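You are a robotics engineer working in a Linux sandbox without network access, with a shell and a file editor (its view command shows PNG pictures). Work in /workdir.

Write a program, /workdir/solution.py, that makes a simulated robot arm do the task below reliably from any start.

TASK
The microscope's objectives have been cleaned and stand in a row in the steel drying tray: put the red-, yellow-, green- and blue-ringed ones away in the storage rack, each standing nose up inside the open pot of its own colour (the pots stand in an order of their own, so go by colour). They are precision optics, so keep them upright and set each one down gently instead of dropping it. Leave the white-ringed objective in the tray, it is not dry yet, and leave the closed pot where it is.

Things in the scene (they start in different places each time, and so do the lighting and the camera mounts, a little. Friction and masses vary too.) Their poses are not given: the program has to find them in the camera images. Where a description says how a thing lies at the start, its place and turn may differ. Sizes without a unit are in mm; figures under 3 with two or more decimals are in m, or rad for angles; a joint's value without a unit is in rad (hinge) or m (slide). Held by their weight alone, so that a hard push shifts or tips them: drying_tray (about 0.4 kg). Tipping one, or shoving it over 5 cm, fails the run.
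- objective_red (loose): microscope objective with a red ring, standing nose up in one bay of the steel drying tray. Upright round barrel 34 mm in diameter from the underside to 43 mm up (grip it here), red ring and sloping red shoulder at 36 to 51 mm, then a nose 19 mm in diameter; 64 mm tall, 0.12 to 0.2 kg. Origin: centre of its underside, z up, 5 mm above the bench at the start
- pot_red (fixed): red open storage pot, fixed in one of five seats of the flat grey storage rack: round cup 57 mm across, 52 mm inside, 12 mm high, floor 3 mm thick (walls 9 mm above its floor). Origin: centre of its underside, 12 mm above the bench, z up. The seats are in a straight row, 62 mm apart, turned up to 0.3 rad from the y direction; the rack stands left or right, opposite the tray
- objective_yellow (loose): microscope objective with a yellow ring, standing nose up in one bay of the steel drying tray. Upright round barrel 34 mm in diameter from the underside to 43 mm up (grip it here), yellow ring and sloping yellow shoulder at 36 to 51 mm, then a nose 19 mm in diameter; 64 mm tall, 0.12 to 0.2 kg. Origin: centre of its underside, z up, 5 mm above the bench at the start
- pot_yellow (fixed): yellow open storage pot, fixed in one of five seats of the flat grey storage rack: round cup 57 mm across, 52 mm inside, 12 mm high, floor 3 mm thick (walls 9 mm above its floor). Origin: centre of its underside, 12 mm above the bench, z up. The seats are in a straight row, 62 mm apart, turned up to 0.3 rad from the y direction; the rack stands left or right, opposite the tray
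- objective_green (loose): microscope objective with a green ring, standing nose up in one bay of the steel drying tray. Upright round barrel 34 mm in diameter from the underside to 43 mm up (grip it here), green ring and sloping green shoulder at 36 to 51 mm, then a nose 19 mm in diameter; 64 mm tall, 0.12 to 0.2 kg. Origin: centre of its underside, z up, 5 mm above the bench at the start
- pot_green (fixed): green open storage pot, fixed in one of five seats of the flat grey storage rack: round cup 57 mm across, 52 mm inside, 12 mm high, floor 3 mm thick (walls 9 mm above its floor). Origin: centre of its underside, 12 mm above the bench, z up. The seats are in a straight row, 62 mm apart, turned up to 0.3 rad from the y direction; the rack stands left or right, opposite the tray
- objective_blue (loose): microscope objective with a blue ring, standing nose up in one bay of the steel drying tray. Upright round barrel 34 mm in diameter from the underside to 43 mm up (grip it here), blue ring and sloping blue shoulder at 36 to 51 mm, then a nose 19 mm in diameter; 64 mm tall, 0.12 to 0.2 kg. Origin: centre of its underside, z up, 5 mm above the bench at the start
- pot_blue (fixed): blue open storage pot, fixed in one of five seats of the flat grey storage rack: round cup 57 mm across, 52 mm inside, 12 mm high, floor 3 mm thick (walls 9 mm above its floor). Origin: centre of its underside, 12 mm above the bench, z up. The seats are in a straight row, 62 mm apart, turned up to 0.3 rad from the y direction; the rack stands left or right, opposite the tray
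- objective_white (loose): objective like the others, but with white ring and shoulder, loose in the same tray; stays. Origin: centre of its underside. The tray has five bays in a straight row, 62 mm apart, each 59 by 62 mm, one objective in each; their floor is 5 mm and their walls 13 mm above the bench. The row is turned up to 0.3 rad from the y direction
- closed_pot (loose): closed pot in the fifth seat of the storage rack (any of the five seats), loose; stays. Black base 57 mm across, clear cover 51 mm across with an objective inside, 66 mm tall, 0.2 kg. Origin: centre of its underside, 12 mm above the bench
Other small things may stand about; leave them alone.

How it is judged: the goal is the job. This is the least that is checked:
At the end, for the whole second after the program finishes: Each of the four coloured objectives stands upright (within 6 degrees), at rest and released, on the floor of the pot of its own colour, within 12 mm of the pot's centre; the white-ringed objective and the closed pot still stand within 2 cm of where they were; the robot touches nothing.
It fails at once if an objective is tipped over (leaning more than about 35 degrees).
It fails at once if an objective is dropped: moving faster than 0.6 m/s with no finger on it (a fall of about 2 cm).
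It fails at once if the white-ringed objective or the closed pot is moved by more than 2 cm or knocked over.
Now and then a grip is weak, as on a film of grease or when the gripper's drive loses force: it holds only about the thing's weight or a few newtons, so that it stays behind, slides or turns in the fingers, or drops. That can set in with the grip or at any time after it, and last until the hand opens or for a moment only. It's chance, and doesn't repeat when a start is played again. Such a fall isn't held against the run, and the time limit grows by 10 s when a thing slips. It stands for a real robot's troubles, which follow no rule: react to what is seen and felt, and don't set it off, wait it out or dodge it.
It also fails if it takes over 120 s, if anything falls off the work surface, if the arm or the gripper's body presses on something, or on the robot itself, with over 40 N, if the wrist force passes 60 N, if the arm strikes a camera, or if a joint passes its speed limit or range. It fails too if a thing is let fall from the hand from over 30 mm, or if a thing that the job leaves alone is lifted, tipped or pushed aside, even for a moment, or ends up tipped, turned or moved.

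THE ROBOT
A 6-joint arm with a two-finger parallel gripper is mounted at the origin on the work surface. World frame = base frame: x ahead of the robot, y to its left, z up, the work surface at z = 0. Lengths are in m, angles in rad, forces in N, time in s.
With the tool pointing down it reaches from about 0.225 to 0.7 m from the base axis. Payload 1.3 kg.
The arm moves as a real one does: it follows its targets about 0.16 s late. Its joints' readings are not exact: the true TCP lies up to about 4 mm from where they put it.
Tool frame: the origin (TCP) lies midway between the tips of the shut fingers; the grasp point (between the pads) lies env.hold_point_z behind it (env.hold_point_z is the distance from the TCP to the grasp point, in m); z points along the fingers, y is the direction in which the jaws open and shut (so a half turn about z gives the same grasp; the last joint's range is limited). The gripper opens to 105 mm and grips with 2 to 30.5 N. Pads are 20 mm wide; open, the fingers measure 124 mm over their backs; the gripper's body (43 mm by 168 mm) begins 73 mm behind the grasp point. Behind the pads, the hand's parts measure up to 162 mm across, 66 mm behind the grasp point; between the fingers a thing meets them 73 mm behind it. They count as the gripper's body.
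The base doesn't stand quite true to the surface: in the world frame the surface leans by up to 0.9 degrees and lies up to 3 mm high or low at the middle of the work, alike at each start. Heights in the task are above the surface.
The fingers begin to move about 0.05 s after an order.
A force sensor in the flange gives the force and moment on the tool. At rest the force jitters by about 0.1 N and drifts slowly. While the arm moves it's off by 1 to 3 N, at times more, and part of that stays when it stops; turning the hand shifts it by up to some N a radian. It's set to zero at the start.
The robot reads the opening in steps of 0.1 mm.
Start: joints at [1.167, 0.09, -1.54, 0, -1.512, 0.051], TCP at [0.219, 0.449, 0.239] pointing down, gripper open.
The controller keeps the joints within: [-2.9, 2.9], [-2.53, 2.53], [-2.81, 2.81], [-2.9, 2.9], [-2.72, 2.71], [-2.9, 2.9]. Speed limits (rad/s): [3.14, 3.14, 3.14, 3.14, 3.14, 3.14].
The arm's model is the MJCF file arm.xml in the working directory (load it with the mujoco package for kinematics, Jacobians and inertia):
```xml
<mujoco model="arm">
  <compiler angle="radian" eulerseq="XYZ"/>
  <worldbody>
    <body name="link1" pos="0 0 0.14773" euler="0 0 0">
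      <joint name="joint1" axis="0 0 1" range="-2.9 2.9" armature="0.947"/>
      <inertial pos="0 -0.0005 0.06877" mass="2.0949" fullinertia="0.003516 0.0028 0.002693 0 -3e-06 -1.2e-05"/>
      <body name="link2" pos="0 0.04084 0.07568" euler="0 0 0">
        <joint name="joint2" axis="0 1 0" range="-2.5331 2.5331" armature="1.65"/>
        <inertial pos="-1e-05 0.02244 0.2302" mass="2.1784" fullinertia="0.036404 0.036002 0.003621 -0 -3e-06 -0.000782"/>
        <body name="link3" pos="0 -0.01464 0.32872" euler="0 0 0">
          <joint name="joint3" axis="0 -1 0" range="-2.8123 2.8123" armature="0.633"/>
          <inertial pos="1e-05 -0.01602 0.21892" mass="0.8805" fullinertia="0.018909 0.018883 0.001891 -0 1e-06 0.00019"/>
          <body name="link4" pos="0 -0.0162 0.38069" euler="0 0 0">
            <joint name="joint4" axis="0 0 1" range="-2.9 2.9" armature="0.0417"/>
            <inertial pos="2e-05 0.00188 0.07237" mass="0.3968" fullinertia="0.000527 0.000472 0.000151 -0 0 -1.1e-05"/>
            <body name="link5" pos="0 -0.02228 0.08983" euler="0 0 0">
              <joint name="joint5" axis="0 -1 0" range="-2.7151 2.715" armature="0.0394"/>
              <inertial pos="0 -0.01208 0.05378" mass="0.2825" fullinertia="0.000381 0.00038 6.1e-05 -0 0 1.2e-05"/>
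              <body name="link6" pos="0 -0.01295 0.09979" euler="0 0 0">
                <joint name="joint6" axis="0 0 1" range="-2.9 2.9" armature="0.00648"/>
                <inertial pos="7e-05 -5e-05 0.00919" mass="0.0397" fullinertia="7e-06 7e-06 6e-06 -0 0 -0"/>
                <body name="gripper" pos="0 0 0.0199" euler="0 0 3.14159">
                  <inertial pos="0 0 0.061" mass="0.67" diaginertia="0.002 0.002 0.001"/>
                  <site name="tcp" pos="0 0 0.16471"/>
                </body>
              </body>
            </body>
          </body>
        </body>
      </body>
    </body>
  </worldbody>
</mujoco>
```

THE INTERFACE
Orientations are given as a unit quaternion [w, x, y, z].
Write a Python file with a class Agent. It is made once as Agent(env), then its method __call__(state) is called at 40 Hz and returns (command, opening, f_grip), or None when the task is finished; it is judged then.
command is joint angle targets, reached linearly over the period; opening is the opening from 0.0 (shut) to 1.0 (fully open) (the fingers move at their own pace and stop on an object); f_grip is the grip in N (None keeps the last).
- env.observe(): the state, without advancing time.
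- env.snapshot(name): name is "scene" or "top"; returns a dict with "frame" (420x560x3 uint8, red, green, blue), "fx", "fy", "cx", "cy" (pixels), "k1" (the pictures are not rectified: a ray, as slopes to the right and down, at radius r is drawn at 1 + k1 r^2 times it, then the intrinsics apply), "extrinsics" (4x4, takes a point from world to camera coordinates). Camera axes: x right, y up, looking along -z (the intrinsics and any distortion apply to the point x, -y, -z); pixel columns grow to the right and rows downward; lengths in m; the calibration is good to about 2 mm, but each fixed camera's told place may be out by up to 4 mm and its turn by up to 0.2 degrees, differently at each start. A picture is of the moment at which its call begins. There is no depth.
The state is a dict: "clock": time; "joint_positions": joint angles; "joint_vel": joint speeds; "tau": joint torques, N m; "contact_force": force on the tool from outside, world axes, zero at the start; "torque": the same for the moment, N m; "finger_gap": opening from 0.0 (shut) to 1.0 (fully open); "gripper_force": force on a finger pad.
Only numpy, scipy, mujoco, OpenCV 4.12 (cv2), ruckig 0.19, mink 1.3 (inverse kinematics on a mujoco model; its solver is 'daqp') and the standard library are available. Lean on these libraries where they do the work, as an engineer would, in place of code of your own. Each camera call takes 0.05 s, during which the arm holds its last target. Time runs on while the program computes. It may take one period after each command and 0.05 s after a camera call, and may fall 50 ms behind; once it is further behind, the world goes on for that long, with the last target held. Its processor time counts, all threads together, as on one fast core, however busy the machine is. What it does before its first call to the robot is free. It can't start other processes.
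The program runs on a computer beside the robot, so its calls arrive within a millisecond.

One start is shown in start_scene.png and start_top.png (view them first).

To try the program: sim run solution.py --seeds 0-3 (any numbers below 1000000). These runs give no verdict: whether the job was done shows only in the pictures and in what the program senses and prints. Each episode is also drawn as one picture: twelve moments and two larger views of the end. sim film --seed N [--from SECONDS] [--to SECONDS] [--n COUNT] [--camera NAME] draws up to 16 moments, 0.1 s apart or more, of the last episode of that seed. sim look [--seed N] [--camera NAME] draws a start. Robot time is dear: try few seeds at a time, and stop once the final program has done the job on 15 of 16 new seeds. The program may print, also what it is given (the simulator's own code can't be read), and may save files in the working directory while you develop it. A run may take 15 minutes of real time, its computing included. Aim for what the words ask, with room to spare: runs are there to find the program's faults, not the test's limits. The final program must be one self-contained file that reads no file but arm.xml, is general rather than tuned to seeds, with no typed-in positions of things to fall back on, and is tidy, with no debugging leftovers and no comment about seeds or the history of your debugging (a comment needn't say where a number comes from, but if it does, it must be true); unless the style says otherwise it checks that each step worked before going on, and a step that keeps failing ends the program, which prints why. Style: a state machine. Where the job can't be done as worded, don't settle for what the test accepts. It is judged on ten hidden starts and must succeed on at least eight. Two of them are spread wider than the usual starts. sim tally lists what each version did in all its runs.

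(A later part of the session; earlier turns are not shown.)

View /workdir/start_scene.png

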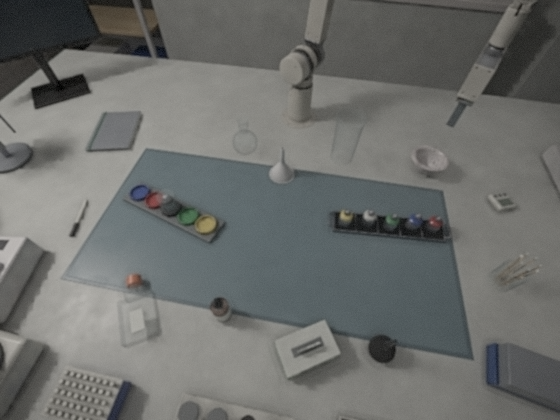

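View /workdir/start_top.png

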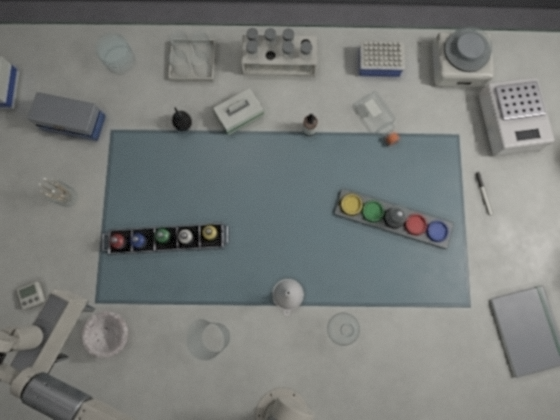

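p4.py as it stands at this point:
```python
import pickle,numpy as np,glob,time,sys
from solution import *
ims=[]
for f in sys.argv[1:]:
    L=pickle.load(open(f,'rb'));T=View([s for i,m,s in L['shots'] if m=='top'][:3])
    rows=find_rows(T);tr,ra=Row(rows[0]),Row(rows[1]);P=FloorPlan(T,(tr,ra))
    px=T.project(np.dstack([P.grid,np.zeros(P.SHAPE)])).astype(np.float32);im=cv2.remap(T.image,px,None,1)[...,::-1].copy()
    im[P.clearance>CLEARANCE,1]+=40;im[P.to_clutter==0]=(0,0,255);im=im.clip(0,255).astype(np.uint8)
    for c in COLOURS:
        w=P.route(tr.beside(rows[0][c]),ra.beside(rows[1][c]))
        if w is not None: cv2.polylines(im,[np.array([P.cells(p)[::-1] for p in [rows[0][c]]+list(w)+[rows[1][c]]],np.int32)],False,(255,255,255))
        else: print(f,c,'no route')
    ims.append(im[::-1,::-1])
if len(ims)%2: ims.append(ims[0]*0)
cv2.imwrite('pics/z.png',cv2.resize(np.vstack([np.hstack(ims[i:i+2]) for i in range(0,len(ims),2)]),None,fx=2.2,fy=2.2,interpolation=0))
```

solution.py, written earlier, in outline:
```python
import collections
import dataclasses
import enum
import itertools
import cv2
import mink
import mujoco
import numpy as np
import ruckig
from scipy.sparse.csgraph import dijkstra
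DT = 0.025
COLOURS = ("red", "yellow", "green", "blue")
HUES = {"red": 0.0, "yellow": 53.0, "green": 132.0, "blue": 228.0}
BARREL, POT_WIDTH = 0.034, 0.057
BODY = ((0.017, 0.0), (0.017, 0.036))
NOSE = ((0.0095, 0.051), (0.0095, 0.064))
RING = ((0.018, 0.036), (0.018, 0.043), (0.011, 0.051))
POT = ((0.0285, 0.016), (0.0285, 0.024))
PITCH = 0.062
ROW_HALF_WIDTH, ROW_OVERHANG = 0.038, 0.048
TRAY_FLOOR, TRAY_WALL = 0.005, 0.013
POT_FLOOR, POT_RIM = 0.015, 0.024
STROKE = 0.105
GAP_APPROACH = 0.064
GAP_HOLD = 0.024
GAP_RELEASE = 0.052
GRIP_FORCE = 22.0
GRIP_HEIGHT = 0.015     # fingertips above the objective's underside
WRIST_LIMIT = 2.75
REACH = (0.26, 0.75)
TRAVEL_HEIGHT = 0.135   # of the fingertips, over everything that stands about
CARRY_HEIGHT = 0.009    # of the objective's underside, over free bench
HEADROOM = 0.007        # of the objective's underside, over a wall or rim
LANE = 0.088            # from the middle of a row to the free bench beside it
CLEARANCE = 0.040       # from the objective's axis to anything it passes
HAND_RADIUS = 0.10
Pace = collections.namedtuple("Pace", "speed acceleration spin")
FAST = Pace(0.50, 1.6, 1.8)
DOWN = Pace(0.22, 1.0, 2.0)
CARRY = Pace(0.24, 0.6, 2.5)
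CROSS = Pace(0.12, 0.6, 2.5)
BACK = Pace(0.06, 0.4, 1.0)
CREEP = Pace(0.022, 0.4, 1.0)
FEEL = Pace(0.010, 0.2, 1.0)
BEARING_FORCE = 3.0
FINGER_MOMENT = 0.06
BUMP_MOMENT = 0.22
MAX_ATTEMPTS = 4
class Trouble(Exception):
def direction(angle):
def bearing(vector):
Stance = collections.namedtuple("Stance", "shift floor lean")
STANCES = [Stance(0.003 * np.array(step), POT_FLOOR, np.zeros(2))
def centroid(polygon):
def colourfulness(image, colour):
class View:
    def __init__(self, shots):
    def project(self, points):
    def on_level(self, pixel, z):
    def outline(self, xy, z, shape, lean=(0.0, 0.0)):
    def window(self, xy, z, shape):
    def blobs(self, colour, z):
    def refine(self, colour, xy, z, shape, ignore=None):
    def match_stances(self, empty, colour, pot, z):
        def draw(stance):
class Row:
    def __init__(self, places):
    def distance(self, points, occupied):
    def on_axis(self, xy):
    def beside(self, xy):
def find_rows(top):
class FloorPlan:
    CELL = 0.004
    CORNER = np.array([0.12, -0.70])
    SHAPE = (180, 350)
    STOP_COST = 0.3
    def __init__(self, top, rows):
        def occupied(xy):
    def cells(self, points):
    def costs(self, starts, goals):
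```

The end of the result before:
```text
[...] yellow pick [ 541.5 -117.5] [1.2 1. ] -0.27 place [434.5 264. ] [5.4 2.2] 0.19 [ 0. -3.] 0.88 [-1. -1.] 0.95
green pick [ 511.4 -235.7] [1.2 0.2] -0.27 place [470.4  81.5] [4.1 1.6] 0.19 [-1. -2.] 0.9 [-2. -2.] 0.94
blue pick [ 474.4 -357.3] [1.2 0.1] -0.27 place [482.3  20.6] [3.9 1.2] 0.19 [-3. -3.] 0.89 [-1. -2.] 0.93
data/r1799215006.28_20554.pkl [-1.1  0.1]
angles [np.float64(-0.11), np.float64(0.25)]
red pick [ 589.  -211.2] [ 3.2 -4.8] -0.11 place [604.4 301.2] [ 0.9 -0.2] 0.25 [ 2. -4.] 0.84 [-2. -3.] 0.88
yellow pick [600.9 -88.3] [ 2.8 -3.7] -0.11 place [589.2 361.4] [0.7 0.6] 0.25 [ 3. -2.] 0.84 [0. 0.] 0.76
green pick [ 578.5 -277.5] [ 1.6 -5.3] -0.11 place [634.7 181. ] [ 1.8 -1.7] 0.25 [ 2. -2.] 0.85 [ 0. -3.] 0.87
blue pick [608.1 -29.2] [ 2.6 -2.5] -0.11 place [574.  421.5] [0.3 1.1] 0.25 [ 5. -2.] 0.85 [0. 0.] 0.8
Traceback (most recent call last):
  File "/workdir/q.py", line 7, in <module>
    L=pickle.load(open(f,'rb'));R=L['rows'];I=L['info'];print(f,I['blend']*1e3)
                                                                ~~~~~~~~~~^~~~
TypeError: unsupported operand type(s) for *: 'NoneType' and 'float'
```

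```bash
cd /workdir; python p4.py data/r*1657[4589].pkl data/r*20554.pkl; cat > p5.py <<'E'
import pickle,sys
from solution import *
L=pickle.load(open(sys.argv[1],'rb'));T=View([s for i,m,s in L['shots'] if m=='top'][:3]);S=View([s for i,m,s in L['shots'] if m=='scene'][:3])
for c in COLOURS: print(c,[(b[0].round(3),round(b[1],2)) for b in T.blobs(c,.035)])
cv2.imwrite('pics/z2.png',cv2.resize(np.vstack([T.image[100:340],S.image[100:340]]),None,fx=2.5,fy=2.5,interpolation=2).clip(0,255).astype(np.uint8)[...,::-1])
E
python p5.py data/r*20557.pkl
```

View /workdir/pics/z2.png

View /workdir/pics/z.png

```text
red [(array([ 0.421, -0.257]), 2.7), (array([0.449, 0.096]), 1.07)]
yellow [(array([ 0.41 , -0.197]), 2.9), (array([0.498, 0.27 ]), 1.18)]
green [(array([ 0.397, -0.139]), 2.02)]
blue [(array([ 0.435, -0.318]), 2.6), (array([0.481, 0.21 ]), 1.01)]
```

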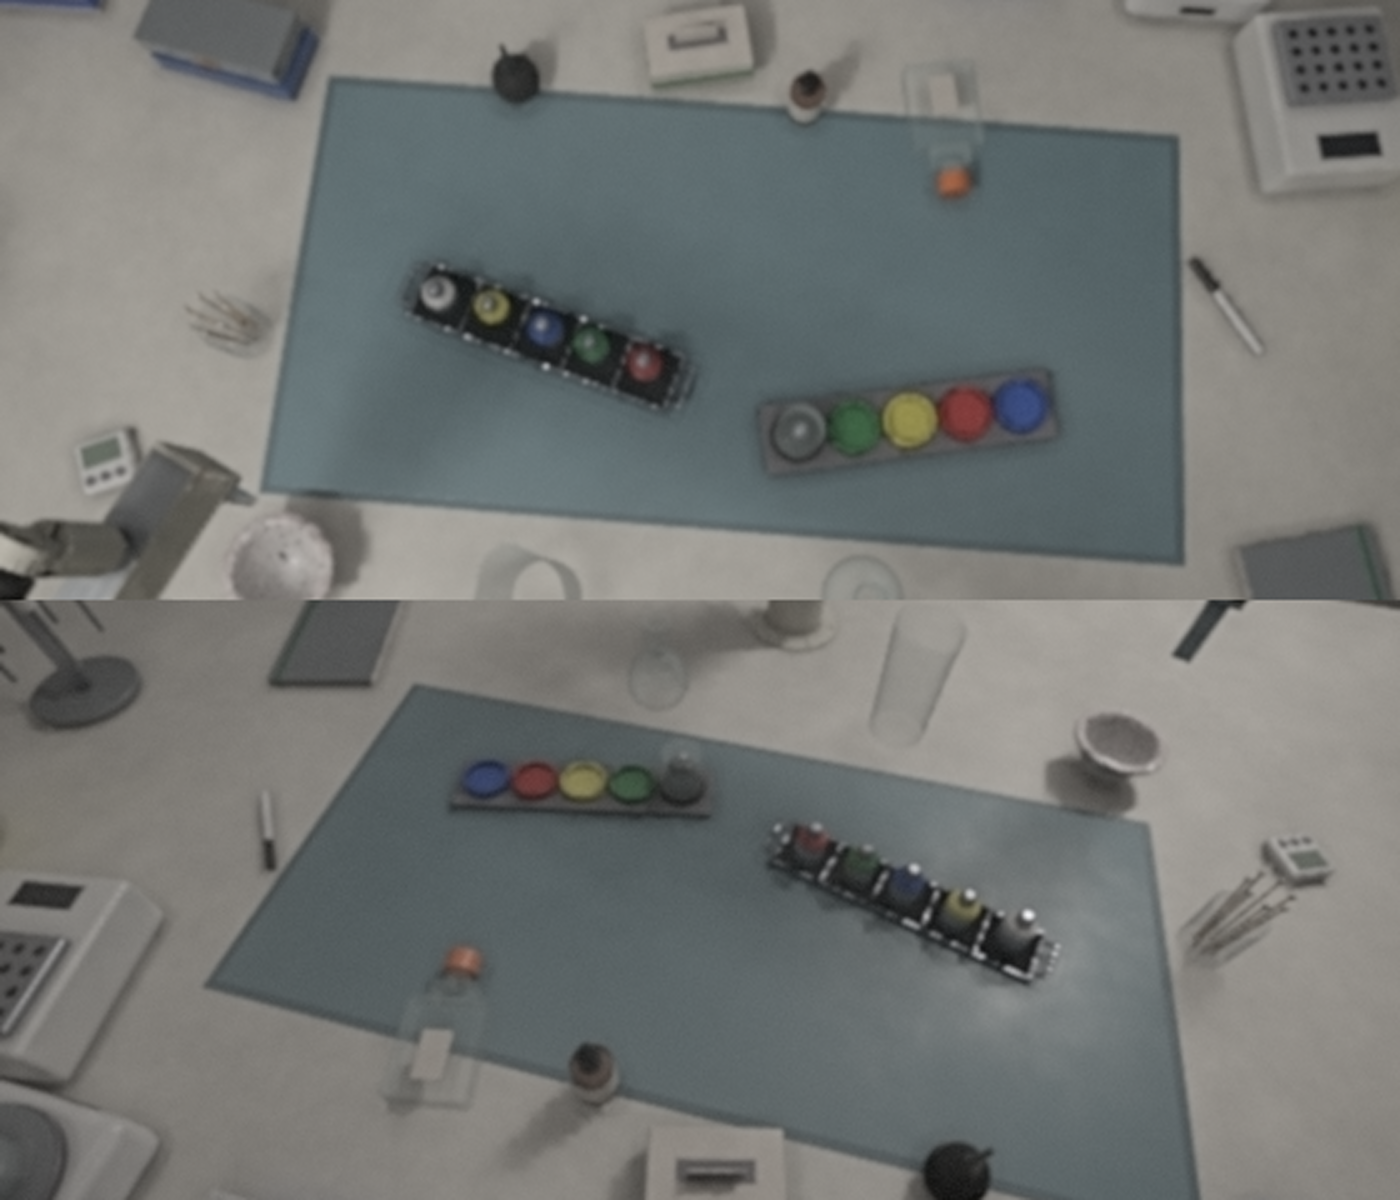

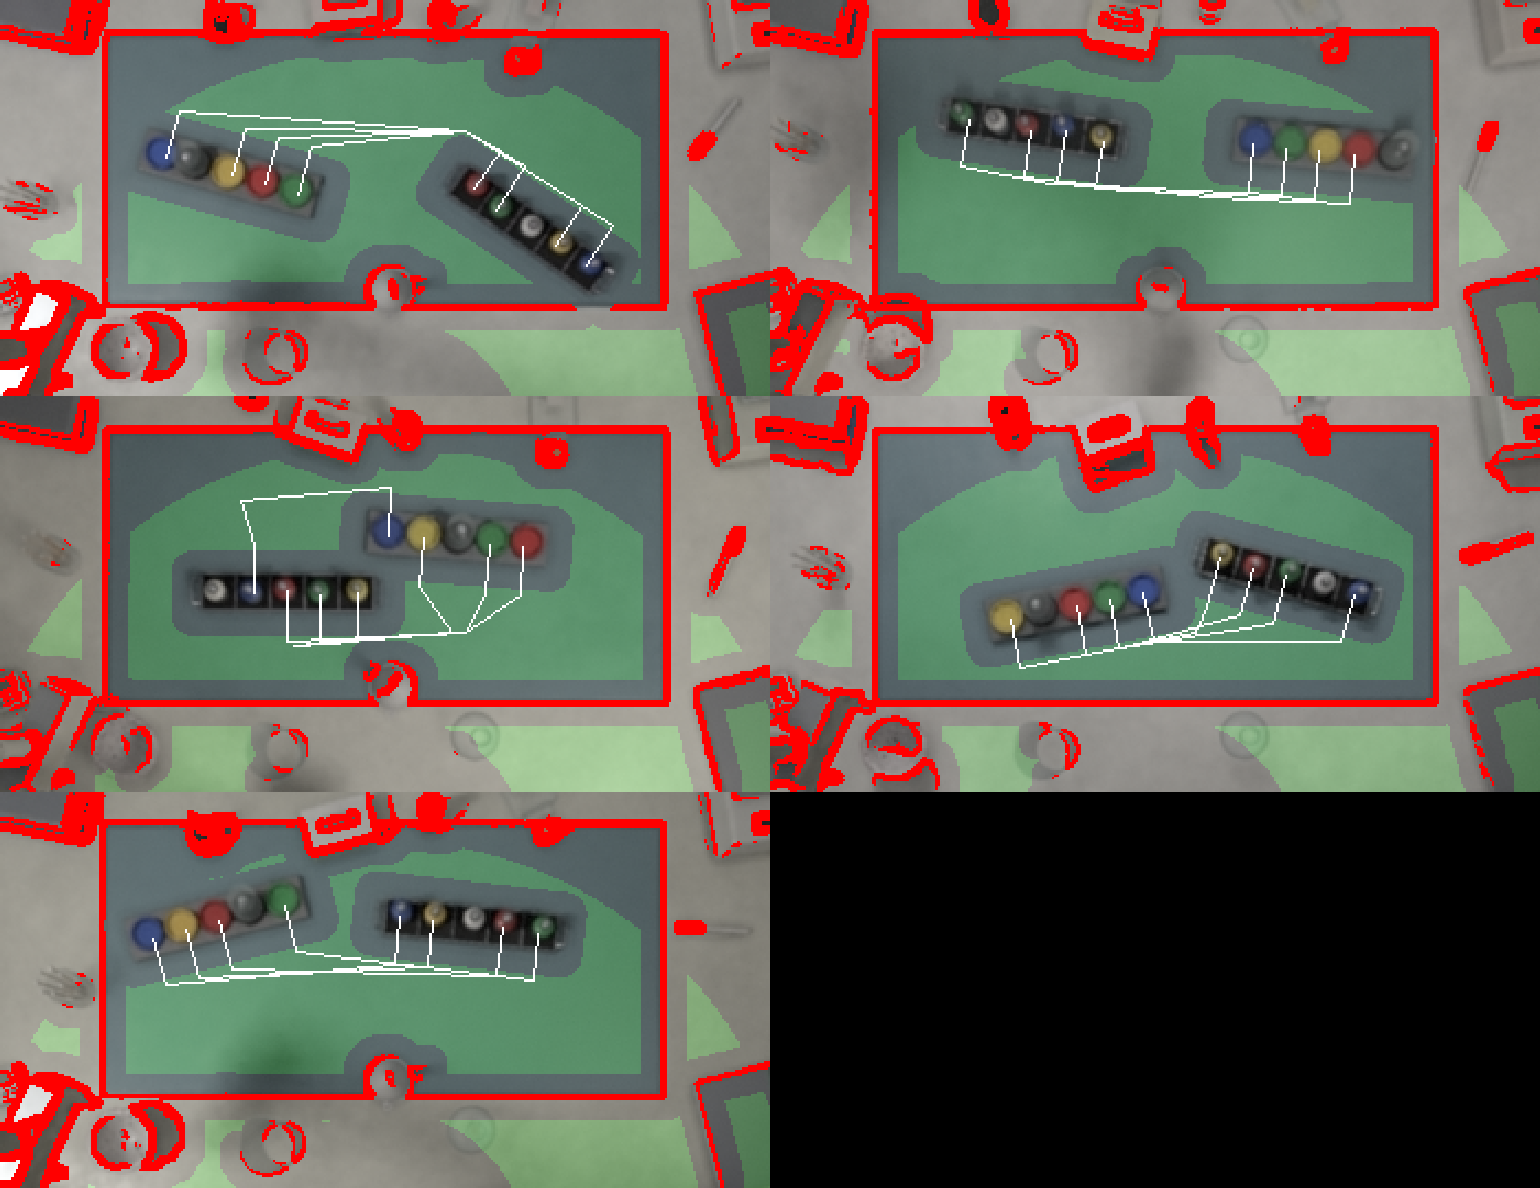

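```bash
cd /workdir; mkdir -p looks; for s in $(seq 100 159); do p=$(sim look --seed $s --camera top | awk '{print $2}'); mv $p looks/$s.png; done; ls looks | wc -l
python - <<'E'
import cv2,glob,numpy as np
F=sorted(glob.glob('looks/*.png'));I=[cv2.resize(cv2.imread(f)[90:330,70:500],None,fx=.6,fy=.6,interpolation=cv2.INTER_AREA) for f in F]
cv2.imwrite('pics/z.png',np.vstack([np.hstack(I[i:i+6]) for i in range(0,60,6)]))
E
```

View /workdir/pics/z.png

```text
60
```

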